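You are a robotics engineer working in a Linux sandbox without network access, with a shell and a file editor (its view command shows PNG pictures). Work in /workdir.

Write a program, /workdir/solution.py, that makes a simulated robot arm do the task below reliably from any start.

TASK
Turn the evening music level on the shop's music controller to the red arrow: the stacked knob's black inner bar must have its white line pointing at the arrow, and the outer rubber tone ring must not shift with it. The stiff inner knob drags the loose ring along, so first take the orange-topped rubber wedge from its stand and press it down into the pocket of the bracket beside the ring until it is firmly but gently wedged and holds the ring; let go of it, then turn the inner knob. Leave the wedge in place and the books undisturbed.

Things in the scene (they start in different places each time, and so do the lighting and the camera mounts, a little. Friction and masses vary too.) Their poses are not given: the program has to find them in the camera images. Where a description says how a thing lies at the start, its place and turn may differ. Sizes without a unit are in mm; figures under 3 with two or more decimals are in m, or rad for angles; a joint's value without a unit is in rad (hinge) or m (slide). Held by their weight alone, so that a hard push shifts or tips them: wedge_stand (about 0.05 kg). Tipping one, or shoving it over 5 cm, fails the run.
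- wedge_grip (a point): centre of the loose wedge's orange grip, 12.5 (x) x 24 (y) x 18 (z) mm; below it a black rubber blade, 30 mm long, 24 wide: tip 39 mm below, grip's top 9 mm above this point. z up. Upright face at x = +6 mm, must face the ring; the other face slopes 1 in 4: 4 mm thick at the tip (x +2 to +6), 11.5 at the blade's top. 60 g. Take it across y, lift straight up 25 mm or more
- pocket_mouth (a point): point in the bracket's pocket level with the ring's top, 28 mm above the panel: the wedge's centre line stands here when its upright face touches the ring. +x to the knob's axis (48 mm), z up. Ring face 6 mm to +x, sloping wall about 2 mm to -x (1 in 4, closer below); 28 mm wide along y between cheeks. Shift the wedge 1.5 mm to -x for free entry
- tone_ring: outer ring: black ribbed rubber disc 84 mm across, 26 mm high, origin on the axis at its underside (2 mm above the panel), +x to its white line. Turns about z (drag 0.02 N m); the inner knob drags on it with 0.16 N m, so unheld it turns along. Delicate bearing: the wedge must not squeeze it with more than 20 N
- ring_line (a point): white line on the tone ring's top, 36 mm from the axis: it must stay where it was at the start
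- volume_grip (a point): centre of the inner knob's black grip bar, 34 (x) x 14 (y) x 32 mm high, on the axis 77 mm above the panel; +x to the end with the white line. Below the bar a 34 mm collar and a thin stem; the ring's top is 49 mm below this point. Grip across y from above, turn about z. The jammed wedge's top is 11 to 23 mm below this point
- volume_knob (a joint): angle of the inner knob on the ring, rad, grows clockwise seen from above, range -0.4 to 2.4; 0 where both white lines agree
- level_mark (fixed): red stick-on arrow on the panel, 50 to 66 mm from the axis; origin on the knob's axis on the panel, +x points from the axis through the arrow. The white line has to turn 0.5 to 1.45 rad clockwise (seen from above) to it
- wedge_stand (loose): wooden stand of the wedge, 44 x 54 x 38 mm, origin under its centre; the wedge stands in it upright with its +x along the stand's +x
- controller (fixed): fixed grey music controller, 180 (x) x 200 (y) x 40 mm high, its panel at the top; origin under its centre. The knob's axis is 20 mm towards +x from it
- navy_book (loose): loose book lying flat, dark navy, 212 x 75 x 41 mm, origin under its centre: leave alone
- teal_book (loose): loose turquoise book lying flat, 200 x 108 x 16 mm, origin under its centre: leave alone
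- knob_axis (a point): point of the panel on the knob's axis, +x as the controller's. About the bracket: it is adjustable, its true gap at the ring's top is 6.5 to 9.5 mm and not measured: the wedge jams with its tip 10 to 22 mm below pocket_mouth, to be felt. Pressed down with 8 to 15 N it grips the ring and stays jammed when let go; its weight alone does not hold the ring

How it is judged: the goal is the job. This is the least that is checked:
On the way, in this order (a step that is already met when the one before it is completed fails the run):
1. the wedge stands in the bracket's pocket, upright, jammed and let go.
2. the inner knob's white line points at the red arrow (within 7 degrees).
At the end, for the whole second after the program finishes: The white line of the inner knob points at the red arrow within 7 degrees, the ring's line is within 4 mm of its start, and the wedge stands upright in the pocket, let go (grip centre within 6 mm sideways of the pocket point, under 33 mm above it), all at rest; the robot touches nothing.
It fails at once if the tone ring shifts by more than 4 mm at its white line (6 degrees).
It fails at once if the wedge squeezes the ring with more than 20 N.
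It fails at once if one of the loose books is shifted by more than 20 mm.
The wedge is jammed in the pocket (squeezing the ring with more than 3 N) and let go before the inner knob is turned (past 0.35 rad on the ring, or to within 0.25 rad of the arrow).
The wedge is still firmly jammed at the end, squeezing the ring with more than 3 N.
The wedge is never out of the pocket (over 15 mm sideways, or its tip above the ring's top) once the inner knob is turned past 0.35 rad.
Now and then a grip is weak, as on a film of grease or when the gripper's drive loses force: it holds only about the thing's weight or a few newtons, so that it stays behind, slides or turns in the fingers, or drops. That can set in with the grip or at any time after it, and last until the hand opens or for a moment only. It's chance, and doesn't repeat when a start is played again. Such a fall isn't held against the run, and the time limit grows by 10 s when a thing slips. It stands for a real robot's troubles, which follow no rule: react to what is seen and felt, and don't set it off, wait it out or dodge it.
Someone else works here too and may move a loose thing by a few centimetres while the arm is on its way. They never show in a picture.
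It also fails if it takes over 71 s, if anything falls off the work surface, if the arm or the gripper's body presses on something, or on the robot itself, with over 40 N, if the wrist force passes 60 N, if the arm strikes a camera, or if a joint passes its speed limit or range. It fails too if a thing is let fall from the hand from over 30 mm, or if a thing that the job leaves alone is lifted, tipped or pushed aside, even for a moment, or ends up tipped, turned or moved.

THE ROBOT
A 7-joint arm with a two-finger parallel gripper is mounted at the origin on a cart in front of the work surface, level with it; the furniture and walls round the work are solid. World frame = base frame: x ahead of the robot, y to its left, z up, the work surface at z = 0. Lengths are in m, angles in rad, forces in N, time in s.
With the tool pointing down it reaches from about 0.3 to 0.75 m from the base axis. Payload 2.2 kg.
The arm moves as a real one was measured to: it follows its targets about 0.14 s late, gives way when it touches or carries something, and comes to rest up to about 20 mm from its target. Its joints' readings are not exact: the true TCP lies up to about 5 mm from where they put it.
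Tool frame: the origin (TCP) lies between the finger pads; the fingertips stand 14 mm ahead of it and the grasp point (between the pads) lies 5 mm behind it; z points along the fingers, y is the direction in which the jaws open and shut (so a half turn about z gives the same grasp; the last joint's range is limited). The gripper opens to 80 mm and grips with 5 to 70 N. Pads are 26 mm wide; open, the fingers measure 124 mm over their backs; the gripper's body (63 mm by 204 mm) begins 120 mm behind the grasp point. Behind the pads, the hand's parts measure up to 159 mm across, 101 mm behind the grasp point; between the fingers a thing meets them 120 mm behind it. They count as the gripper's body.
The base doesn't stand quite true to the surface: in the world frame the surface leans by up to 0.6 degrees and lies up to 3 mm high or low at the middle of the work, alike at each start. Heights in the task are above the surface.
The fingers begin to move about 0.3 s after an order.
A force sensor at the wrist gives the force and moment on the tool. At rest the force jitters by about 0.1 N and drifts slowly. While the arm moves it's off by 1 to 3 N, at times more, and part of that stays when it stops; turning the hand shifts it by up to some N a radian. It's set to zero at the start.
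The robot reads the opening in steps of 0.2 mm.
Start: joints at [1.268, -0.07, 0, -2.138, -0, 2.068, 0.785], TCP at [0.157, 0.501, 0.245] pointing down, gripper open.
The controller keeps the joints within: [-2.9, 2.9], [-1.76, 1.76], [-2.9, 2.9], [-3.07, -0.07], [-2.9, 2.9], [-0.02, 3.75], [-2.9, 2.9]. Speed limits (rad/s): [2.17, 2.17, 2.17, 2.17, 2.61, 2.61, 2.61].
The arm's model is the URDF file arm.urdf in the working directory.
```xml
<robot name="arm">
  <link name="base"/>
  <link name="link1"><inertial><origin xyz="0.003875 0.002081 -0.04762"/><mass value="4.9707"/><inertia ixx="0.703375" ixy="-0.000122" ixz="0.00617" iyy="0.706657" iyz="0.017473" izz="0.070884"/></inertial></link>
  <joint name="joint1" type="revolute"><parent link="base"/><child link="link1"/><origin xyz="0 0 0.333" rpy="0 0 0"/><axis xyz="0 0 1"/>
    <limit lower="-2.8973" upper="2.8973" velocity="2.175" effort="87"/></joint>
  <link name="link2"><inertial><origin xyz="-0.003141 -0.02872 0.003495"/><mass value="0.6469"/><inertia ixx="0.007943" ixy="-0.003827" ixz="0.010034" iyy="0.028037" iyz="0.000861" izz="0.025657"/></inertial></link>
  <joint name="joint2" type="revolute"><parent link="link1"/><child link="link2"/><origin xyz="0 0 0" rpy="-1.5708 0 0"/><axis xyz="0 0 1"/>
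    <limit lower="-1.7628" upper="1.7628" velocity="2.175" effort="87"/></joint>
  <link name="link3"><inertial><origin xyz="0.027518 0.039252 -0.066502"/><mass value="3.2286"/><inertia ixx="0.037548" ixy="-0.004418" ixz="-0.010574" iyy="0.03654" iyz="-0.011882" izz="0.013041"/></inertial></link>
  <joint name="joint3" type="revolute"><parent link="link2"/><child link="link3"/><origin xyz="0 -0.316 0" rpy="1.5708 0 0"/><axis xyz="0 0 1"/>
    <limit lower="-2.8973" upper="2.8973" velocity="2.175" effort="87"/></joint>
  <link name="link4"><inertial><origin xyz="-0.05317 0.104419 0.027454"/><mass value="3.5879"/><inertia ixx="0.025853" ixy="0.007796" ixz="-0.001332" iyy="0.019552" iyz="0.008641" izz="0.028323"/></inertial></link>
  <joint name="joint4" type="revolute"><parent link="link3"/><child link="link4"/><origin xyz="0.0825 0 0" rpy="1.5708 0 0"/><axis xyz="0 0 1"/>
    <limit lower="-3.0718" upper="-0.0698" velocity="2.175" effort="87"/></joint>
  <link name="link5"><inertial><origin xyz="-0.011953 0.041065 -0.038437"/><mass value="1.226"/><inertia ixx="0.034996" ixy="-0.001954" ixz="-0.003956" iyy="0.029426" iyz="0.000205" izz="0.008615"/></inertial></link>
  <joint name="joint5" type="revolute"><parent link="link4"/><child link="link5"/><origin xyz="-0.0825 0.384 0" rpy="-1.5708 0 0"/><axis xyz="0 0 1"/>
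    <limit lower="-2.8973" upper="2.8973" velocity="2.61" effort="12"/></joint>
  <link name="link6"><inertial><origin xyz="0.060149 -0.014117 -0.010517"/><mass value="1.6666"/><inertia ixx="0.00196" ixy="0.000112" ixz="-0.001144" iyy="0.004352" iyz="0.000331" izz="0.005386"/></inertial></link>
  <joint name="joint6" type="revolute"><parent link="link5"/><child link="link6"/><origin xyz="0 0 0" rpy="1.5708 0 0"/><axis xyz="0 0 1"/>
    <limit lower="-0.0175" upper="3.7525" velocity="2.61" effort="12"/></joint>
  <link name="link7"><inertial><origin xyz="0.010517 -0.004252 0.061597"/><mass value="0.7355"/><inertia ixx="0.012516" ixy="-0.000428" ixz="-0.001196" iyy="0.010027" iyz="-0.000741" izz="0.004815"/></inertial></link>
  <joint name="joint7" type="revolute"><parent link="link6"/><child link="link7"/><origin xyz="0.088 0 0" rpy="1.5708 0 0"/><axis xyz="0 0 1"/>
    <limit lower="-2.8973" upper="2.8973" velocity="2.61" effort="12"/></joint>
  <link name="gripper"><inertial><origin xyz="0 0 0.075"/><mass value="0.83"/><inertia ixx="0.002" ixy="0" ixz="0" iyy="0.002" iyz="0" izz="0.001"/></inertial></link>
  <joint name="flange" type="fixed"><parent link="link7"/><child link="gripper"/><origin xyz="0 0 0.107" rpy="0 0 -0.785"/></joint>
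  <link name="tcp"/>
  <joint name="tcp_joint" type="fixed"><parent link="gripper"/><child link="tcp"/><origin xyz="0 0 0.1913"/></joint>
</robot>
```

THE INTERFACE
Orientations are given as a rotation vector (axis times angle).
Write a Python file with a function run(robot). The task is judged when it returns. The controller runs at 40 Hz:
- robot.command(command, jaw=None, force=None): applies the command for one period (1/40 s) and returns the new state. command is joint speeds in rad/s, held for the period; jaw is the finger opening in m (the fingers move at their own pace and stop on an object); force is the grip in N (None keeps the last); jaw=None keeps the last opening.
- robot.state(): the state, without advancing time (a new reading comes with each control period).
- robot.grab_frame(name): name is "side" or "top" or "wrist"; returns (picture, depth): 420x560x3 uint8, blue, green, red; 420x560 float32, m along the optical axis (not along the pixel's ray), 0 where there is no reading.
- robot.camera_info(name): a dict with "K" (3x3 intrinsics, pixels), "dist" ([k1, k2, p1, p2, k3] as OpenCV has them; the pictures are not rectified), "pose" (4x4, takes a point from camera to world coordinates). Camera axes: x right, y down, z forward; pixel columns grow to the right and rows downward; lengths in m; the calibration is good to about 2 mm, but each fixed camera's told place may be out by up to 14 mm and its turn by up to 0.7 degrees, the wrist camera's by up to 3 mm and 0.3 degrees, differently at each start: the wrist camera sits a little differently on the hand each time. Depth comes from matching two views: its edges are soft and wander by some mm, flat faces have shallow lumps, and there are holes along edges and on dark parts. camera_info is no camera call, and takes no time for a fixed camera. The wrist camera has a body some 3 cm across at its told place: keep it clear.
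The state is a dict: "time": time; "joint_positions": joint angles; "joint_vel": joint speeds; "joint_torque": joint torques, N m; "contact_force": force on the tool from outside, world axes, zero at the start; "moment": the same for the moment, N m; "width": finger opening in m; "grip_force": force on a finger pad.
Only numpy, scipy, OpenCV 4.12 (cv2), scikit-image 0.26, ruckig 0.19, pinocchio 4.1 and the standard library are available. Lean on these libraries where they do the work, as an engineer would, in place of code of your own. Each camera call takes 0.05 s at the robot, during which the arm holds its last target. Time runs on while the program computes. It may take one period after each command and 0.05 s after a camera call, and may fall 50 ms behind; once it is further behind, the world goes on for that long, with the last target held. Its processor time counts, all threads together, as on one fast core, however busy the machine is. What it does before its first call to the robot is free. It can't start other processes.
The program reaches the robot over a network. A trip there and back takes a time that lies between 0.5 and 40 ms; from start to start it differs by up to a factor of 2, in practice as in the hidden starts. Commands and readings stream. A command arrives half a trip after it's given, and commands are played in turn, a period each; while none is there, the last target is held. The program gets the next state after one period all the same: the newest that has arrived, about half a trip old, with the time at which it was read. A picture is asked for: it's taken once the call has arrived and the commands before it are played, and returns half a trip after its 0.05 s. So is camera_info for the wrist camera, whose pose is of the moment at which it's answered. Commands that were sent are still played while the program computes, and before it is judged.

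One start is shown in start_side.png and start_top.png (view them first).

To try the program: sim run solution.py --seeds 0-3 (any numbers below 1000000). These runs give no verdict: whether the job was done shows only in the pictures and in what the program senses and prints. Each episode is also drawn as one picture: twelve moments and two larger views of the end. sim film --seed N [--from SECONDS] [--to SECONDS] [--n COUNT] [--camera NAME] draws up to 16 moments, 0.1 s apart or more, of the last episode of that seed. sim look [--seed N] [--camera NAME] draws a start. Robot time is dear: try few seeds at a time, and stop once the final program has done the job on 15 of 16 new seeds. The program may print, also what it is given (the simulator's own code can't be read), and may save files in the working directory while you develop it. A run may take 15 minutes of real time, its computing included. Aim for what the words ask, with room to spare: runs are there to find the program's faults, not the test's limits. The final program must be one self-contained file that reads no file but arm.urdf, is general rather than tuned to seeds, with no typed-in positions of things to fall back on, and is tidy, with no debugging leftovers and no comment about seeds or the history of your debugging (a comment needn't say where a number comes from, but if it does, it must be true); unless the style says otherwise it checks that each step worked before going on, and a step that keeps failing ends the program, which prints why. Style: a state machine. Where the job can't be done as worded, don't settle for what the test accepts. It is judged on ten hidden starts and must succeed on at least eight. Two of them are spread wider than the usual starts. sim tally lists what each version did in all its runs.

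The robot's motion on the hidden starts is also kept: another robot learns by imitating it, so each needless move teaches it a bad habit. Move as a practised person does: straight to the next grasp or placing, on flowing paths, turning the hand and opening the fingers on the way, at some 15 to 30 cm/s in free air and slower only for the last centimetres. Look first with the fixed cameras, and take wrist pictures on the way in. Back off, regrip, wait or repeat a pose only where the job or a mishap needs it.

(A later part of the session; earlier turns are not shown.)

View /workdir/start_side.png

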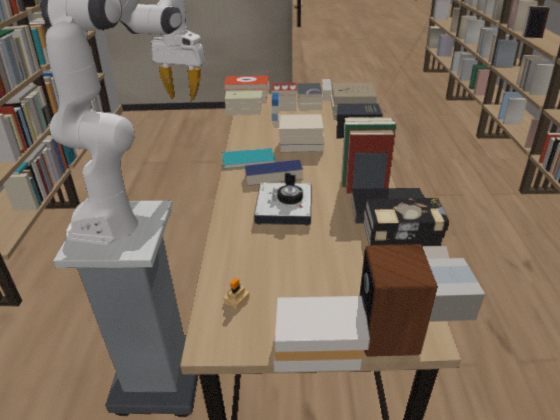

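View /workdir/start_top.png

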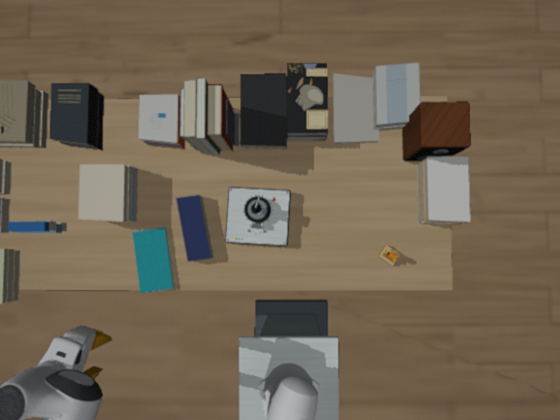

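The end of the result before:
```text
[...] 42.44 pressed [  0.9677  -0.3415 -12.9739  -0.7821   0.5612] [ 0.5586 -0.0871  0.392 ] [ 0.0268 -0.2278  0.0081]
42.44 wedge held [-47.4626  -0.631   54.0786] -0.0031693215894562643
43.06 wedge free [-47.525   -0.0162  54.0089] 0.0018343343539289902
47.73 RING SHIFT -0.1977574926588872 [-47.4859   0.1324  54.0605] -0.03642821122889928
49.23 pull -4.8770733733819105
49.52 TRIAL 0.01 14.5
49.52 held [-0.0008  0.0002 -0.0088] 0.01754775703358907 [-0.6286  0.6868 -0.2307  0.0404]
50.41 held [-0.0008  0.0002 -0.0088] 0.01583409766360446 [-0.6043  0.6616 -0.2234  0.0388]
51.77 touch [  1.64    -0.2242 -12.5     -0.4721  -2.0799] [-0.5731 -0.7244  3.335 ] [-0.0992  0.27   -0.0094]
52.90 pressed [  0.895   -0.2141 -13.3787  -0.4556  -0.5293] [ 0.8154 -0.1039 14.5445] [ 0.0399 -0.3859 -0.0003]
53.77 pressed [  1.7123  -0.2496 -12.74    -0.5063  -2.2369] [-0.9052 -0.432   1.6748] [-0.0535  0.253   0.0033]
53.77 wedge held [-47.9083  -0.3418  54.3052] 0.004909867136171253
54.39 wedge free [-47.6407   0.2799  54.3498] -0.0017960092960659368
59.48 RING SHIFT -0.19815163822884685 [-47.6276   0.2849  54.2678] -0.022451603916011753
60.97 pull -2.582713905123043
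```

```bash
cd /workdir; cat > t4.py <<'E'
import pickle,sys,numpy as np
from probe import fk
np.set_printoptions(precision=3, suppress=True, linewidth=200)
R=pickle.load(open(f'd/r{sys.argv[1]}.pkl','rb'))
S=[s for s,_,_ in R['states']];t=np.array([s['time'] for s in S]);M=np.array([s['moment'] for s in S]);F=np.array([s['contact_force'] for s in S]);W=np.array([s['width'] for s in S]);V=np.array([s['joint_vel'][6] for s in S])
k=np.flatnonzero((W<.014)&(V>.15))
for seg in np.split(k,np.flatnonzero(np.diff(k)>5)+1):
    b=seg[0]-np.argmax(W[seg[0]::-1]>.02);print('%.1f'%t[seg[0]],(M[seg,2]-M[b-8:b,2].mean())[::2],(F[seg]-F[b-8:b].mean(0)).mean(0))
if len(sys.argv)>2:
  for a,b in np.array(sys.argv[2:],float).reshape(-1,2):
    for i in np.flatnonzero((t>a)&(t<b))[::2]: print('%.2f'%t[i],fk(S[i]['joint_positions'])[:3,3]*1e3,F[i],M[i],'%.1f'%(W[i]*1e3))
E
python3 t4.py 1 40.2 43.1 48.2 48.9
```

```text
12.5 [0.074 0.086 0.079 0.085 0.068 0.058 0.041 0.04 ] [-0.48  -1.143  0.82 ]
23.3 [0.125 0.123 0.117 0.1   0.093 0.084 0.077 0.074] [ 0.236 -2.087  0.203]
34.1 [0.115 0.121 0.098 0.089 0.079 0.066 0.063 0.063] [ 0.271 -2.16  -0.724]
45.2 [0.165 0.174 0.17  0.156 0.145 0.128 0.13  0.126] [ 0.307  0.643 -0.668]
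56.7 [0.145 0.148 0.144 0.129 0.132 0.127 0.117 0.119] [ 2.926 -0.361 -2.552]
40.22 [595.511  -8.271 112.508] [ 4.872 -6.784 -0.5  ] [-0.153 -0.177 -0.071] 21.0
40.27 [595.607  -8.338 111.26 ] [ 4.66  -6.787 -0.558] [-0.156 -0.17  -0.079] 21.0
40.32 [595.686  -8.34  109.911] [ 4.975 -6.819 -0.888] [-0.133 -0.169 -0.074] 21.0
40.37 [595.798  -8.341 108.526] [ 5.11  -6.635 -0.611] [-0.134 -0.177 -0.074] 21.0
40.42 [595.908  -8.346 107.194] [ 4.181 -6.672  2.647] [-0.108  0.093 -0.068] 21.0
40.47 [596.072  -8.346 106.883] [ 3.494 -6.594  2.978] [-0.191  0.375 -0.068] 21.0
40.52 [596.074  -8.351 106.885] [ 3.467 -6.825  3.822] [-0.174  0.367 -0.055] 21.0
40.57 [596.07   -8.358 106.881] [ 3.513 -6.68   4.05 ] [-0.138  0.362 -0.065] 21.0
40.62 [596.072  -8.36  106.883] [ 3.378 -6.608  4.061] [-0.133  0.355 -0.065] 21.0
40.67 [596.003  -8.359 106.825] [ 3.517 -6.445  5.252] [-0.099  0.317 -0.063] 21.0
40.72 [595.923  -8.36  106.764] [ 3.539 -6.518  6.625] [-0.077  0.276 -0.068] 21.0
40.77 [595.807  -8.356 106.694] [ 3.692 -6.462  7.706] [-0.033  0.215 -0.07 ] 21.0
40.82 [595.691  -8.354 106.599] [ 4.659 -6.028  8.342] [-0.007  0.072 -0.065] 21.0
40.87 [595.598  -8.353 106.522] [ 4.352 -5.798  9.313] [ 0.006  0.012 -0.059] 21.0
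40.92 [595.568  -8.353 106.497] [ 4.691 -6.126 10.078] [ 0.005 -0.015 -0.067] 21.0
40.97 [595.54   -8.352 106.474] [ 4.621 -6.222 10.123] [ 0.016 -0.034 -0.062] 21.0
41.02 [595.501  -8.354 106.44 ] [ 4.727 -6.212 10.984] [ 0.023 -0.059 -0.058] 21.0
41.07 [595.49   -8.351 106.431] [ 4.902 -6.307 11.068] [ 0.021 -0.077 -0.06 ] 21.0
41.12 [595.485  -8.352 106.426] [ 4.671 -5.921 11.221] [ 0.022 -0.083 -0.063] 21.0
41.17 [595.479  -8.354 106.422] [ 4.572 -6.011 11.046] [ 0.026 -0.087 -0.057] 21.0
41.22 [595.476  -8.351 106.419] [ 4.698 -6.302 11.19 ] [ 0.029 -0.083 -0.062] 21.0
41.27 [595.469  -8.354 106.413] [ 4.822 -5.955 11.309] [ 0.032 -0.086 -0.068] 21.0
41.32 [595.466  -8.356 106.412] [ 4.758 -6.117 11.562] [ 0.024 -0.094 -0.058] 21.0
41.37 [595.465  -8.351 106.41 ] [ 4.586 -6.128 11.268] [ 0.028 -0.098 -0.053] 21.0
41.42 [595.462  -8.35  106.409] [ 4.763 -6.185 11.515] [ 0.036 -0.101 -0.061] 21.0
41.47 [595.454  -8.353 106.407] [ 5.026 -6.106 11.645] [ 0.034 -0.114 -0.062] 21.0
41.52 [595.452  -8.352 106.408] [ 4.931 -6.003 11.473] [ 0.037 -0.115 -0.064] 21.0
41.57 [595.45   -8.353 106.407] [ 5.054 -6.244 11.63 ] [ 0.041 -0.114 -0.065] 21.0
41.62 [595.449  -8.356 106.406] [ 4.819 -6.092 11.442] [ 0.034 -0.118 -0.063] 21.0
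41.67 [595.45   -8.352 106.407] [ 5.041 -6.1   11.459] [ 0.044 -0.114 -0.063] 21.0
41.72 [595.45   -8.353 106.408] [ 5.223 -5.977 11.279] [ 0.037 -0.119 -0.058] 21.0
41.77 [595.468  -8.354 106.457] [ 4.761 -6.034 10.195] [ 0.037 -0.163 -0.06 ] 21.0
41.82 [595.484  -8.352 106.5  ] [ 5.037 -6.348  8.796] [ 0.041 -0.199 -0.056] 21.0
41.87 [595.503  -8.354 106.547] [ 5.076 -5.935  7.815] [ 0.043 -0.231 -0.06 ] 21.0
41.92 [595.52   -8.352 106.592] [ 5.398 -6.227  6.321] [ 0.046 -0.272 -0.063] 21.0
41.97 [595.536  -8.354 106.638] [ 5.616 -6.287  5.143] [ 0.042 -0.318 -0.056] 21.0
42.02 [595.556  -8.342 106.686] [ 5.794 -6.112  3.475] [ 0.014 -0.357 -0.062] 21.0
42.07 [595.572  -8.339 106.732] [ 5.868 -5.896  2.636] [ 0.001 -0.385 -0.059] 21.0
42.12 [595.587  -8.332 106.768] [ 5.804 -6.373  1.411] [-0.031 -0.409 -0.066] 21.0
42.17 [595.597  -8.327 106.793] [ 5.857 -6.495  0.903] [-0.053 -0.426 -0.065] 21.0
42.22 [595.603  -8.324 106.808] [ 5.777 -6.254  0.342] [-0.077 -0.448 -0.066] 21.0
42.27 [595.606  -8.323 106.819] [ 5.981 -6.412  0.266] [-0.079 -0.445 -0.064] 21.0
42.32 [595.609  -8.318 106.825] [ 5.993 -6.594 -0.207] [-0.087 -0.45  -0.054] 21.0
42.37 [595.619  -8.316 106.835] [ 5.847 -6.601 -0.139] [-0.102 -0.429 -0.065] 21.0
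42.42 [595.624  -8.314 106.836] [ 5.56  -6.726 -0.512] [-0.105 -0.42  -0.064] 21.0
42.53 [595.631  -8.316 106.845] [ 5.654 -6.561 -0.562] [-0.097 -0.401 -0.058] 21.0
42.58 [595.631  -8.315 106.844] [ 5.796 -6.552 -0.331] [-0.101 -0.397 -0.06 ] 21.0
42.63 [595.631  -8.314 106.845] [ 5.584 -6.692 -0.472] [-0.101 -0.405 -0.057] 21.0
42.68 [595.633  -8.316 106.846] [ 5.686 -6.809 -0.369] [-0.102 -0.399 -0.058] 21.0
42.73 [595.632  -8.316 106.845] [ 5.565 -6.593 -0.546] [-0.108 -0.399 -0.06 ] 21.0
42.78 [595.632  -8.315 106.845] [ 5.828 -6.529 -0.397] [-0.105 -0.403 -0.059] 21.0
42.83 [595.631  -8.313 106.845] [ 5.927 -6.683 -0.556] [-0.05  -0.422 -0.068] 21.3
42.88 [595.649  -8.299 106.876] [ 5.206 -6.723 -0.005] [-0.131 -0.199 -0.077] 23.9
42.93 [595.659  -8.298 106.901] [ 5.036 -6.619 -0.011] [-0.155 -0.188 -0.07 ] 28.1
42.98 [595.657  -8.298 106.9  ] [ 5.196 -6.909  0.118] [-0.145 -0.173 -0.077] 32.8
43.03 [595.657  -8.297 106.899] [ 4.973 -6.78   0.302] [-0.138 -0.182 -0.071] 37.6
48.23 [596.02   -8.547 106.73 ] [ 4.89  -7.055 -0.216] [-0.142 -0.152 -0.069] 41.0
48.27 [596.022  -8.549 106.731] [ 4.921 -7.067 -0.007] [-0.142 -0.165 -0.072] 36.3
48.33 [596.02   -8.549 106.73 ] [ 4.846 -7.005 -0.001] [-0.147 -0.165 -0.074] 31.4
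48.38 [596.02   -8.547 106.729] [ 5.041 -6.875  0.252] [-0.146 -0.156 -0.075] 26.5
48.42 [596.021  -8.51  106.73 ] [ 4.878 -6.539  0.117] [-0.164 -0.179 -0.087] 21.7
48.48 [596.022  -8.496 106.731] [ 5.031 -7.219  0.191] [-0.225 -0.157 -0.072] 21.0
48.52 [596.021  -8.498 106.731] [ 5.01  -7.19   0.221] [-0.216 -0.154 -0.07 ] 21.0
48.58 [596.021  -8.5   106.729] [ 5.222 -7.405  0.384] [-0.232 -0.157 -0.07 ] 21.0
48.62 [595.998  -8.495 106.809] [ 5.74  -7.342 -2.073] [-0.214 -0.344 -0.074] 21.0
48.67 [595.914  -8.494 106.89 ] [ 6.79  -7.23  -4.316] [-0.193 -0.61  -0.073] 21.0
48.73 [595.859  -8.494 107.119] [ 6.769 -7.145 -4.028] [-0.208 -0.587 -0.074] 21.0
48.77 [595.764  -8.492 108.454] [ 5.432 -7.078 -2.616] [-0.153 -0.246 -0.078] 21.0
48.83 [595.447  -8.488 111.58 ] [ 4.764 -6.985 -2.221] [-0.131 -0.144 -0.069] 21.0
48.88 [595.278  -8.485 116.296] [ 4.803 -6.995 -1.927] [-0.136 -0.139 -0.078] 21.0
```

```bash
cd /workdir; python3 - <<'E'
s=open('x_job.py').read()
s=s.replace("for dp, F in ((0.0, 12), (0.02, 12), (-0.02, 12), (0.04, 12), (0.01, 14.5)):","for dp, F, G in ((0.038, 13, 10), (0.038, 13, 6), (0.06, 13, 40), (0.02, 13, 6), (0.038, 13, 0)):")
s=s.replace("LOG('TRIAL', dp, F)","LOG('TRIAL', dp, F, G)")
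s=s.replace("            shifted = False\n","            shifted = False; arm.grip = G or 40\n")
s=s.replace("                    arm.tick()\n                LOG('pressed'","                    arm.tick()\n                    if mouth[2] - arm.tcp()[2, 3] > depth + 4 * MM and goal > 5: break\n                LOG('pressed'")
s=s.replace("            back = arm.goal; back[4] = 0\n","""            back = arm.goal; back[4] = 0; arm.grip = 40
            if G == 0:
                top = hand_pose(g[0] + (9 + 14 + 4) * MM * UP, pyaw)
                arm.move(top + [0, 0, .003, 0, 0], least=0.5); arm.run(0.2); arm.jaw = 0; arm.wait(0.9); arm.tare()
                for i in range(60):
                    arm.base[2] -= 0.012 * DT; arm.tick()
                    if arm.force[2] > 3: break
                arm.stop(); arm.soft = True
                for goal, n in ((F, 45), (0.5, 20)):
                    for i in range(n):
                        f = arm.force
                        arm.push[2] -= DT * np.clip(5 * (goal - f[2]), -25, 25)
                        arm.push[:2] += DT * 3 * f[:2]
                        arm.tick()
                    LOG('top pressed', (arm.measured_pose() - top) * 1e3, arm.force)
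                arm.stop(); arm.soft = False; arm.push[:] = 0
                arm.move(top + [0, 0, .003, 0, 0], least=0.3); arm.jaw = WEDGE_OPENING; arm.wait(0.8)
""")
open('x_job.py','w').write(s)
E
cat p_head.py p_arm.py p_vis.py p_vis2.py x_job.py p_dev.py > exp.py; sim run exp.py --seeds 0; python3 show.py 2; python3 t4.py 2
```

```text
seed 0: ran (67.39 s, 0.15 s of it while the program computed)
  peaks (forces smoothed over 0.04 s; joint_speed as a share of its limit): {'wrist_N': 12.75, 'joint_speed': 0.69}
  printed:
    rec 2
seed 0 drawn, picture: /workdir/pics/film_13_0.png
1 run
1.78 grip [0.542  0.244  0.0645] -0.30535435929957 0.4786367910741371
2.42 grip [0.5423 0.2434 0.0654] -0.3129507421380566 0.5153370916450095
3.96 held (array([-0.0008,  0.0002, -0.0043]), np.float64(0.1259965516084221), array([ 0.1237, -0.1429,  0.0523, -0.0076])) 0.021335999999999997
5.58 axis [ 0.6422 -0.0181  0.0436] -0.22994996901439257 -1.527618221466872 5.964707429927234 5.966877344948336
5.58 TRIAL 0.038 13 10
5.58 held [-0.0009  0.0002 -0.0044] -0.01588730609158009 [-0.5914  0.6346 -0.2059  0.0405]
6.44 held [-0.0009  0.     -0.0043] -0.01793063174418368 [-0.6044  0.6477 -0.2096  0.0415]
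7.96 touch [  1.3188  -0.2713 -12.9595  -0.1487  -1.481 ] [-0.6834  0.1091  3.32  ] [-0.026   0.2721  0.0088]
9.08 pressed [  0.6443  -0.2543 -14.1351  -0.2014   0.2378] [ 0.365   0.4378 12.8876] [ 0.1248 -0.0343  0.0094]
9.96 pressed [  1.5226  -0.2697 -13.1246  -0.189   -1.8418] [-1.5761 -0.5987  1.4299] [-0.1599  0.436   0.0204]
9.96 wedge held [-47.4854   0.2271  54.0712] -0.031701318801505285
10.57 wedge free [-47.5759   0.2377  53.9587] -0.0006587073088085704
14.66 RING SHIFT -0.19839617581851776 [-47.4179   0.3212  54.0455] 0.013127984335160714
16.12 pull -5.339321339185874
16.43 TRIAL 0.038 13 6
16.43 held [-0.0021  0.0002 -0.0053] 0.013912297927266701 [-0.6043  0.6599 -0.2211  0.0402]
17.32 held [-0.0021  0.0002 -0.0052] 0.01584600770047989 [-0.6235  0.6877 -0.236   0.0411]
18.68 touch [  1.3047  -0.374  -13.1206   0.0067  -0.9578] [-0.6979  0.1935  4.163 ] [0.0221 0.3725 0.0071]
19.81 pressed [  0.4025  -0.3577 -14.0522   0.0121   0.7152] [ 1.1901  0.5678 12.8123] [ 0.123  -0.1896 -0.0016]
20.68 pressed [  1.4967  -0.3743 -12.9018   0.0101  -2.051 ] [-1.1214 -0.0101  1.2931] [ 0.0052  0.4225 -0.0007]
20.68 wedge held [-47.1381   0.0352  54.127 ] 0.004210823186009516
21.29 wedge free [-47.5051  -0.0827  54.0762] 0.00976430918672555
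25.50 RING SHIFT -0.19679557122537172 [-47.3374   0.1645  54.0946] 0.002240869238952281
26.98 pull -5.140910694732711
27.28 TRIAL 0.06 13 40
27.28 held [-0.0032  0.0003 -0.0129] 0.0049479389099469084 [-0.5545  0.6007 -0.199   0.0352]
28.18 held [-0.0032  0.0003 -0.013 ] 0.002422236963370971 [-0.5267  0.5732 -0.1923  0.0334]
29.52 touch [  1.2301  -0.2763 -12.7626  -0.462    0.5727] [-1.1659  0.5278  4.6529] [ 0.0591  0.4868 -0.0005]
30.64 pressed [ -0.2951  -0.1573 -14.2243  -0.7008   3.8328] [ 0.6951  0.2434 13.0433] [ 0.0756 -0.0023 -0.0003]
31.52 pressed [  0.7303  -0.167  -13.1488  -0.6907   1.536 ] [-1.1147 -0.3019  1.2018] [-0.0724  0.3833  0.0095]
31.52 wedge held [-46.6091   4.4411  54.3325] -0.0025285462672527403
32.13 wedge free [-47.4217  -0.1065  53.9417] 0.012392366436855151
36.49 RING SHIFT -0.17128959398154642 [-47.5607   0.0315  53.9862] 0.013188747200767348
37.98 pull -6.296590100508834
38.28 TRIAL 0.02 13 6
38.28 held [-0.0048  0.0003 -0.0127] 0.017128531288661163 [-0.5484  0.602  -0.205   0.0345]
39.17 held [-0.0048  0.0003 -0.0128] 0.015155118629319977 [-0.5348  0.5828 -0.1953  0.0339]
40.57 touch [  1.9767  -0.0071 -12.9986   0.1108  -2.5349] [ 0.0953 -0.4027  3.4951] [-0.0584  0.1365 -0.0011]
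41.69 pressed [  1.0108   0.0052 -14.4974   0.1294  -0.1223] [ 0.9326  0.0722 12.8231] [ 0.0398 -0.2266 -0.0049]
42.57 pressed [  2.6819  -0.0149 -13.0201   0.1173  -4.5031] [-1.6199 -0.2889  1.3058] [-0.0345  0.5182 -0.0018]
42.57 wedge held [-46.7795   0.5361  54.2574] -0.012936434757874982
43.18 wedge free [-47.462    0.5222  53.9951] -0.0018582567170765119
47.78 RING SHIFT -0.13446117313129413 [-47.7194   0.7425  54.0353] 0.0071908624732611726
49.27 pull -4.403634761392623
49.58 TRIAL 0.038 13 0
49.58 held [-0.0063  0.0002 -0.0127] 0.015763811815658182 [-0.5481  0.5941 -0.1963  0.035 ]
50.46 held [-0.0064  0.0002 -0.0127] 0.014384039975780898 [-0.5194  0.5628 -0.1858  0.0332]
51.80 touch [  1.3341  -0.1752 -13.1902  -1.3549   0.1586] [-0.797  -0.2705  4.3701] [0.0356 0.4362 0.0058]
52.92 pressed [  0.4005  -0.1538 -14.1693  -1.3462   1.9598] [ 0.5983  0.1685 12.9048] [ 0.2059 -0.0871 -0.0077]
53.80 pressed [  1.4002  -0.155  -13.0956  -1.3223  -0.2897] [-1.2747 -0.1959  1.2132] [-0.0564  0.3897  0.0003]
53.80 wedge held [-46.933   -4.1051  54.2915] 0.0070117046964285334
54.42 wedge free [-47.613    0.1195  54.0328] 0.013010274037744796
57.81 top pressed [-0.9883  0.0571 -9.0888 -0.141   3.0791] [ 0.5092  0.0545 13.0022]
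58.31 top pressed [ 0.8742  0.0286 -7.887  -0.1435 -1.5712] [-2.1091  0.0935  8.6541]
64.08 RING SHIFT -0.000574993764649534 [-47.3405   0.3     53.9051] 0.01017494829678156
65.57 pull -6.386640083700088
12.6 [0.125 0.163 0.16  0.151 0.144 0.127 0.125 0.115] [-0.807 -0.839  0.487]
23.4 [0.16  0.17  0.161 0.152 0.134 0.121 0.122 0.102] [-0.811 -0.585  0.518]
34.2 [0.077 0.178 0.176 0.17  0.157 0.143 0.141 0.129] [-1.102 -0.04   0.527]
45.3 [0.117 0.178 0.171 0.159 0.157 0.141 0.133 0.132] [ 0.097 -0.547  0.089]
61.4 [0.107 0.19  0.191 0.172 0.166 0.144 0.142 0.141] [ 0.578 -0.117 -1.301]
```

```bash
cd /workdir; cat > mkx.py <<'E'
import sys
s=open('p_job.py').read()
a=s.index("        def entry(above):");b=s.index("def run(robot)")
body='''        for dp, F, G, mode in TRIALS:
            def entry(above):
                centre, pitch, r = self.held(); LOG('held', centre, pitch)
                edge = centre + pin.rpy.rpyToMatrix(0, pitch, 0) @ BLADE_EDGE
                goal = axis - (RING_RADIUS + ENTRY_SHIFT) * heading(pyaw) + (RING_TOP + above) * UP
                return hand_pose(goal - pin.rpy.rpyToMatrix(0, dp - 0.02 - pitch, pyaw) @ edge, pyaw, dp - 0.02 - pitch)
            LOG('TRIAL', dp, F, G, mode)
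            if dp is TRIALS[0][0] and arm.goal[2] > 0.17:
                arm.move(entry(8 * MM), least=0.8)
                arm.run()
                view = self.look()
                axis = find_axis(view, axis)
            mouth = entry(0)
            arm.move(mouth + [0, 0, 3 * MM, 0, 0], least=0.4)
            arm.run(0.05)
            arm.tare(); m0 = arm.state['moment'].copy()
            shifted = False; arm.grip = G
            speed = 0
            while arm.force[2] < 3:
                depth = mouth[2] - arm.tcp()[2, 3]
                speed = min(speed + 0.1 * DT, 0.02)
                arm.base[2] -= speed * DT
                if depth > 3 * MM and not shifted:
                    shifted = True
                    arm.move(arm.goal + np.r_[(ENTRY_SHIFT - 0.3 * MM) * heading(pyaw), 0, 0], least=0.35)
                arm.tick()
                if depth > 26 * MM:
                    return
            arm.stop(); arm.soft = True
            LOG('touch', (arm.measured_pose() - mouth) * 1e3, arm.force, arm.state['moment'] - m0)
            for i in range(48):
                f = arm.force
                arm.push[2] -= DT * np.clip(5 * (F - f[2]), -25, 25)
                arm.push[:2] += DT * 5 * f[:2]
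                if i == 38 and mode != 'pull': arm.jaw = WEDGE_OPENING
                arm.tick()
            LOG('pressed', (arm.measured_pose() - mouth) * 1e3, arm.force, arm.state['moment'] - m0)
            if mode != 'pull':
                for i in range(10):
                    if arm.state['grip_force'] < 0.9 * G or i >= 3: break
                    arm.tick()
                LOG('cut', i, arm.force)
                arm.push[:] = 0; arm.soft = False
                low = 0
                for i in range(12): arm.tick(); low = min(low, (arm.measured_pose() - mouth)[2])
                LOG('low', low * 1e3)
                arm.grip = 40
                view = self.look(); axis = find_axis(view, axis); g = find_standing_grip(view, arm.goal[:3]); LOG('wedge free', (g[0] - axis) @ pin.rpy.rpyToMatrix(0, 0, pyaw) * 1e3, g[1] - pyaw)
                arm.move(hand_pose(g[0] + WEDGE_HOLD * UP, pyaw), least=0.3)
                if mode == 'wait': arm.wait(3)
                arm.jaw = 0.0
                arm.wait(0.7); arm.tare()
            else:
                arm.push[:] = 0; arm.soft = False
            arm.move(arm.goal + [0, 0, 0.02, 0, 0], least=0.9); fm = 0
            while arm.time_left > 0: arm.tick(); fm = min(fm, arm.force[2])
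            LOG('PULL', fm)
            view = self.look()


'''
open('x_job.py','w').write('TRIALS='+sys.argv[1]+'\n'+s[:a]+body+s[b:])
E
python3 mkx.py "[(.038,13,40,''),(.038,13,10,''),(.018,13,40,''),(.058,13,40,''),(.018,13,8,''),(.058,13,8,''),(.038,13,40,'pull'),(.038,13,40,'wait'),(.078,13,40,''),(.038,13,20,'')]"
cat p_head.py p_arm.py p_vis.py p_vis2.py x_job.py p_dev.py > exp.py; sim run exp.py --seeds 0; python3 show.py 3
```

```text
seed 0: ran (56.13 s, 0.09 s of it while the program computed)
  peaks (forces smoothed over 0.04 s; joint_speed as a share of its limit): {'wrist_N': 13.65, 'joint_speed': 0.41}
  printed:
    rec 3
seed 0 drawn, picture: /workdir/pics/film_14_0.png
1 run
1.78 grip [0.542  0.244  0.0645] -0.30535435929957 0.4786367910741371
2.42 grip [0.5423 0.2434 0.0654] -0.3129507421380566 0.5153370916450095
3.96 held (array([-0.0008,  0.0002, -0.0043]), np.float64(0.1259965516084221), array([ 0.1237, -0.1429,  0.0523, -0.0076])) 0.021335999999999997
5.58 axis [ 0.6422 -0.0181  0.0436] -0.22994996901439257 -1.527618221466872 5.964707429927234 5.966877344948336
5.58 TRIAL 0.038 13 40 
5.58 held [-0.0009  0.0002 -0.0044] -0.01588730609158009
6.44 held [-0.0009  0.     -0.0043] -0.01793063174418368
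7.91 touch [  1.2576  -0.0501 -12.591    0.1451  -1.254 ] [-0.5041  0.0063  3.1604] [-0.0125  0.1885  0.0155]
9.11 pressed [  0.9229  -0.0091 -13.6388   0.2015  -0.1549] [-0.1369  0.0389 13.1623] [-0.0348  0.0893  0.0614]
9.18 cut 3 [-0.0041  0.0911 13.1404]
9.48 low -15.503604868711275
9.48 wedge free [-47.6867   0.4155  53.8624] 0.000727062509460974
11.15 PULL -3.92271992240569
11.15 TRIAL 0.038 13 10 
11.15 held [-0.0002  0.     -0.0036] 0.01616764607555041
12.54 touch [  1.3879   0.2193 -12.9104   0.7819  -1.7328] [-0.5595  0.1506  4.7897] [-0.0529  0.3765 -0.0045]
13.74 pressed [  0.7056   0.2069 -13.8012   0.8094  -0.2979] [ 0.2919 -0.355  12.9655] [-0.1174 -0.0193 -0.003 ]
13.82 cut 3 [ 0.3313 -0.4159 12.2108]
14.12 low -16.22090491968639
14.12 wedge free [-47.5823   0.8682  53.9179] -0.044529340881378165
15.78 PULL -4.94487524538649
15.78 TRIAL 0.018 13 40 
15.78 held [ 0.0002  0.0002 -0.0032] 0.0067037247909922625
17.23 touch [  1.4303  -0.2883 -12.2763   0.9262  -1.9752] [-0.3221 -0.267   3.0766] [-0.0311  0.0771 -0.0126]
18.43 pressed [  1.1659  -0.3042 -13.2066   0.9041  -1.2579] [ 0.1665 -0.0374 12.9526] [-0.0248 -0.0951 -0.0059]
18.50 cut 3 [ 0.1063 -0.1394 12.7131]
18.80 low -15.027907330762243
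18.80 wedge free [-47.547    0.0642  54.1652] -0.003335103194037292
20.49 PULL -3.3633371088775257
20.49 TRIAL 0.058 13 40 
20.49 held [ 0.0001  0.0002 -0.0031] 0.014323828586762889
21.86 touch [  1.1015  -0.8054 -12.3822  -0.9723  -0.0543] [-0.3856  0.3215  3.3453] [0.0743 0.3227 0.0035]
23.06 pressed [  0.546   -0.7407 -13.4896  -0.9053   1.4285] [-0.0206 -0.1639 13.0186] [-0.1091  0.0627  0.0098]
23.13 cut 3 [ 0.2587 -0.1045 12.7771]
23.43 low -15.361070083223598
23.43 wedge free [-47.4422  -0.3642  53.9715] -0.029867367907211784
25.12 PULL -5.208319455493723
25.12 TRIAL 0.018 13 8 
25.12 held [-0.0007  0.0002 -0.0046] 0.026550646012407943
26.58 touch [  1.7717   0.28   -11.3393  -1.7721  -2.9552] [-0.1584  0.0284  3.2125] [-0.0717 -0.0372  0.0113]
27.78 pressed [  1.3254   0.2684 -12.6571  -1.7412  -2.2377] [ 0.5246  0.4296 12.8041] [ 0.026  -0.2519  0.0125]
27.86 cut 3 [ 0.3073  0.0745 12.4418]
28.16 low -15.041554034061072
28.16 wedge free [-47.6643   0.6219  54.1009] -0.03697553716928159
29.85 PULL -6.306942640741918
29.85 TRIAL 0.058 13 8 
29.85 held [-0.0007  0.0002 -0.0035] 0.018944947509081708
31.23 touch [  1.4093  -0.7824 -12.7381   1.2371   0.3527] [-1.0916  0.463   4.5043] [0.1291 0.497  0.0108]
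32.43 pressed [  0.1789  -0.5247 -14.0934   1.5812   2.7351] [ 0.2264 -0.1365 12.5859] [-0.0419 -0.0347  0.0129]
32.51 cut 3 [-0.0347 -0.0525 13.3325]
32.81 low -16.42346133724945
32.81 wedge free [-47.4611  -0.3908  53.8564] 0.005699819744552914
34.50 PULL -6.854304748508035
34.50 TRIAL 0.038 13 40 pull
34.50 held [-0.0009  0.0002 -0.0037] 0.017417492952515157
35.89 touch [  1.4799  -0.0004 -12.8927   0.3602  -0.8129] [-0.6714 -0.0995  3.3223] [-0.026   0.3507 -0.0078]
37.09 pressed [  0.7831   0.0197 -13.6525   0.5011   0.5642] [ 0.8137  0.0997 12.7692] [ 0.0468 -0.231  -0.0013]
38.02 PULL -2.837449685146275
38.02 TRIAL 0.038 13 40 wait
38.02 held [-0.0009  0.0002 -0.0037] 0.016904300650130995
39.41 touch [  1.5474   0.1051 -12.933    0.5261  -0.9749] [-0.9482  0.1218  3.9789] [-0.0754  0.3794 -0.0017]
40.61 pressed [  0.7462   0.1936 -13.6799   0.6548   0.5727] [ 0.8046 -0.174  12.5069] [-0.0977 -0.3211 -0.002 ]
40.68 cut 3 [ 1.0292 -0.2876 12.7456]
40.98 low -13.682265899910991
40.98 wedge free [-47.5617   0.4854  53.9711] -0.010715568766095918
45.67 PULL -4.265772046823368
45.67 TRIAL 0.078 13 40 
45.67 held [-0.0002  0.0002 -0.0029] 0.011905515135450212
46.64 touch [-0.0311 -2.3996 -1.3073  5.145  -3.1246] [-0.5107 -0.3344  3.3167] [-0.0938  0.1969 -0.0025]
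47.84 pressed [ -0.4653  -1.006  -14.3473   7.3297  -2.1624] [-0.5794 -0.7333 13.6726] [-0.1967  0.2629 -0.0116]
47.92 cut 3 [-0.3252 -0.635  13.45  ]
48.22 low -14.342476217859696
48.22 wedge free [-47.3411  -1.0991  53.5262] -0.012855477213205124
49.91 PULL -8.025854570769791
49.91 TRIAL 0.038 13 20 
49.91 held [ 0.0008  0.0002 -0.003 ] 0.01776543019763412
51.40 touch [  1.4051   0.1244 -12.3702   0.1543  -1.5252] [-0.6367 -0.199   3.4866] [-0.1155  0.2179 -0.011 ]
52.60 pressed [  0.8246   0.1314 -13.4428   0.1546  -0.2832] [ 0.283  -0.2637 13.0514] [-0.1034 -0.0807 -0.0042]
52.67 cut 3 [ 0.4665 -0.3086 12.9903]
52.98 low -14.41978724806528
52.98 wedge free [-47.5434   0.6732  54.0219] -0.039020882266741386
54.67 PULL -5.408744423231561
```

```bash
cd /workdir; python3 - <<'E'
s=open('mkx.py').read()
s=s.replace("""                arm.move(hand_pose(g[0] + WEDGE_HOLD * UP, pyaw), least=0.3)
""","""                pose = arm.goal; pose[4] = 0; pose[2] = axis[2] + BAR_HOLD + 0.003
                arm.move(pose, least=0.5)
                arm.run(0.1)
                view = self.look()
                axis = find_axis(view, axis); r0 = find_ring_yaw(view, axis); bar = wrap(find_bar_yaw(view, axis))
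                arm.move(hand_pose(axis + BAR_HOLD * UP, bar), least=0.7)
                arm.run(0.15)
                arm.jaw = 0.0
                arm.wait(0.75)
                arm.move(hand_pose(axis + BAR_HOLD * UP, bar - 0.2), least=0.6)
                arm.run()
                arm.jaw = WEDGE_OPENING
                arm.wait(0.55)
                arm.move(pose, least=0.6); arm.run(0.1); arm.move(hand_pose(g[0] + WEDGE_HOLD * UP, pyaw), least=0.6); arm.run()
                view = self.look(); axis = find_axis(view, axis); g = find_standing_grip(view, arm.goal[:3])
                LOG('RING SHIFT', wrap(find_ring_yaw(view, axis) - r0), (g[0] - axis) @ pin.rpy.rpyToMatrix(0, 0, pyaw) * 1e3, g[1] - pyaw)
""")
open('mkx.py','w').write(s)
E
python3 mkx.py "[(.045,14,9,''),(.045,11,9,''),(.045,9,9,''),(.045,7,9,''),(.045,11,40,'')]"
cat p_head.py p_arm.py p_vis.py p_vis2.py x_job.py p_dev.py > exp.py; sim run exp.py --seeds 1-2; for i in 4 5; do python3 show.py $i | grep -v -e cut -e touch; python3 t4.py $i; done
```

```text
seed 1: ran (54.79 s, 0.09 s of it while the program computed)
  peaks (forces smoothed over 0.04 s; joint_speed as a share of its limit): {'wrist_N': 13.59, 'joint_speed': 0.75}
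  printed:
    rec 4
seed 2: ran (55.55 s, 0.06 s of it while the program computed)
  peaks (forces smoothed over 0.04 s; joint_speed as a share of its limit): {'wrist_N': 13.48, 'joint_speed': 0.83}
  printed:
    rec 5
seed 1 drawn, picture: /workdir/pics/film_16_1.png
seed 2 drawn, picture: /workdir/pics/film_16_2.png
2 run
1.72 grip [0.495  0.1713 0.063 ] -0.10776107765102072 0.34914995118649056
2.36 grip [0.4946 0.171  0.0635] -0.13028503317873863 0.4289850596448092
3.90 held (array([-0.0006,  0.0001, -0.003 ]), np.float64(0.11853497921146523), array([ 0.1832, -0.2126,  0.0787, -0.0114])) 0.021335999999999997
5.22 axis [ 0.6035 -0.0054  0.0428] 0.233413984014387 -0.8447166186662898 0.07585703885553291 0.27775932098834955
5.22 TRIAL 0.045 14 9 
5.22 held [-0.0008  0.0001 -0.0032] -0.03148769311883126
6.08 held [-0.0008  0.0001 -0.0031] -0.030400895258881136
8.95 pressed [  0.4566   0.1578 -20.3829   0.9703   1.5455] [-0.181   0.1037 14.2411] [ 0.0175  0.2503 -0.0265]
9.32 low -22.894354525038352
9.32 wedge free [-47.4091  -0.2503  47.8671] 0.011299546257720061
13.41 RING SHIFT -0.001307817901125219 [-47.5125  -0.1081  47.8965] -0.005295690922521301
15.08 PULL -6.024787111772156
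15.08 TRIAL 0.045 11 9 
15.08 held [-0.0003  0.     -0.0028] 0.008565439330306408
17.88 pressed [  0.0817   0.8932 -20.1622  -1.6545   3.1829] [ 0.0175 -0.0696 10.9475] [-0.0743 -0.0368  0.0165]
18.25 low -21.582517807684663
18.25 wedge free [-47.5707   0.8851  48.0122] 0.0007798128525617343
22.46 RING SHIFT -0.1965363134475533 [-47.7214   1.0454  48.1309] 0.012271482051541882
24.15 PULL -3.6855886715102715
24.15 TRIAL 0.045 9 9 
24.15 held [-0.0004  0.     -0.003 ] 0.008117295711425911
26.97 pressed [  0.3189   0.4244 -19.6515   1.1338   2.1453] [-0.1689  0.2684  8.8351] [ 0.0898  0.0237 -0.0131]
27.34 low -20.414542649870125
27.34 wedge free [-47.8386   0.2906  48.1779] 0.018158215817374257
31.77 RING SHIFT -0.1997211574476374 [-47.723    0.5803  48.179 ] -0.002354162988695452
33.47 PULL -3.5751833092117424
33.47 TRIAL 0.045 7 9 
33.47 held [-0.0004  0.0001 -0.0037] 0.01185401925028784
36.31 pressed [  0.4053   0.4089 -19.3621   0.6768   2.4895] [ 0.5115 -0.2311  6.2575] [-0.0457 -0.1719  0.0032]
36.68 low -19.727481686740656
36.68 wedge free [-47.9397   0.1802  48.2416] 0.0297667895587041
41.47 RING SHIFT -0.19877776774751954 [-47.8123   0.4462  48.2471] 0.019047160138160046
43.16 PULL -3.0583240373604093
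43.16 TRIAL 0.045 11 40 
43.16 held [-0.0001  0.     -0.0034] 0.00930131307959665
46.08 pressed [  0.4612   0.881  -19.3057  -1.857    1.4648] [-0.0446  0.0173 11.0817] [0.028  0.0182 0.0168]
46.45 low -20.67403636303579
46.45 wedge free [-47.7637   0.7655  48.0534] 0.03888176491862122
51.63 RING SHIFT -0.19948974663958907 [-47.7016   0.743   48.2143] 0.015564820703293625
53.33 PULL -3.285048555996231
11.3 [0.193 0.191 0.181 0.164 0.14  0.14  0.124 0.122] [-0.404  0.302  0.385]
20.3 [0.163 0.17  0.158 0.138 0.128 0.119 0.106 0.099] [-0.144  0.601  0.057]
29.4 [0.128 0.126 0.124 0.11  0.095 0.085 0.072 0.069] [0.005 0.273 0.677]
38.9 [0.139 0.134 0.126 0.112 0.103 0.087 0.08  0.078] [ 1.837  1.779 -1.998]
48.8 [0.17  0.159 0.156 0.138 0.118 0.12  0.099 0.1  ] [ 2.164  0.07  -1.733]
2.80 grip [ 0.4341 -0.173   0.0603] 0.3803400346725856 0.41412086166739165
3.44 grip [ 0.4343 -0.1728  0.0604] 0.40262323750416984 0.40666579632377525
4.99 held (array([-0.0008,  0.0001, -0.003 ]), np.float64(0.11620953803348397), array([ 0.179 , -0.2063,  0.0754, -0.0112])) 0.021335999999999997
6.36 axis [ 0.5705 -0.0004  0.0426] -0.1759815519667949 -1.4368549302490814 5.936383068213206 6.10232898460057
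6.36 TRIAL 0.045 14 9 
6.36 held [-0.001   0.0001 -0.0031] -0.028195078787770278
7.22 held [-0.001   0.0001 -0.0031] -0.03152486056906383
9.99 pressed [  0.4043   0.0064 -17.0818  -0.0947   1.9878] [-0.0842 -0.2359 13.9994] [-0.0585  0.1462  0.002 ]
10.37 low -19.55359189586371
10.37 wedge free [-47.4333  -0.1108  51.2755] -0.0224969472715488
14.46 RING SHIFT -0.1331370967323764 [-47.4071  -0.1061  51.2981] 0.0005370893401391019
16.12 PULL -4.918032758475651
16.12 TRIAL 0.045 11 9 
16.12 held [ 0.0003  0.0002 -0.0029] 0.01613662712814492
18.85 pressed [  0.437   -0.3486 -16.6069  -0.2172   1.8881] [ 0.4163  0.2073 10.9321] [ 0.0418 -0.1793  0.0037]
19.23 low -17.93013236386333
19.23 wedge free [-47.6662  -0.3107  51.3676] -0.0037003411007854037
23.46 RING SHIFT -0.19927042906676817 [-47.4867  -0.2492  51.4278] -0.025188220060822192
25.16 PULL -4.4129136822578
25.16 TRIAL 0.045 9 9 
25.16 held [-0.0002  0.0001 -0.0035] 0.013278726142692314
27.88 pressed [  0.3831  -0.7034 -16.5467   0.0931   1.7346] [0.8136 0.1841 8.6471] [ 0.0906 -0.1852 -0.0033]
28.25 low -17.30938815288996
28.25 wedge free [-47.5216  -0.6891  51.5299] 0.0051475688409732545
32.71 RING SHIFT -0.20364603252330848 [-47.4946  -0.6724  51.5608] 0.016571397726955067
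34.41 PULL -3.3976217189093343
34.41 TRIAL 0.045 7 9 
34.41 held [-0.0005  0.0001 -0.0033] 0.0160467219504876
37.12 pressed [  0.6033  -0.1567 -16.0919   1.3762   1.3004] [ 0.2326 -0.1685  6.8628] [-0.0634 -0.1281  0.0074]
37.50 low -16.465315377170302
37.50 wedge free [-47.4557  -0.2288  51.5532] -0.0015934196847686433
42.34 RING SHIFT -0.19817948433308796 [-47.5205  -0.1216  51.5961] -0.01152238804883085
44.03 PULL -3.30058074409928
44.03 TRIAL 0.045 11 40 
44.03 held [-0.0008  0.0001 -0.0032] 0.011275217101439264
46.75 pressed [  0.7811  -0.1439 -16.1265   0.3328   1.9498] [-0.0292 -0.1099 11.2251] [-0.0368  0.0392 -0.0145]
47.12 low -17.371488118970575
47.12 wedge free [-47.3006  -0.1358  51.3451] -0.011062247659819863
52.42 RING SHIFT -0.0037599693728216366 [-47.4571  -0.0621  51.4329] -0.030841889129987282
54.11 PULL -4.894010035405193
12.4 [0.171 0.18  0.179 0.175 0.156 0.146 0.146 0.14 ] [-1.182 -0.146  2.242]
21.3 [0.154 0.164 0.156 0.147 0.142 0.123 0.116 0.123] [0.373 0.096 0.434]
30.3 [0.138 0.147 0.141 0.137 0.129 0.111 0.114 0.11 ] [0.556 0.068 0.745]
39.7 [0.164 0.165 0.161 0.148 0.131 0.13  0.122 0.121] [ 3.749  1.72  -3.403]
49.6 [0.198 0.193 0.184 0.178 0.166 0.153 0.148 0.145] [ 3.572 -0.463 -2.56 ]
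```

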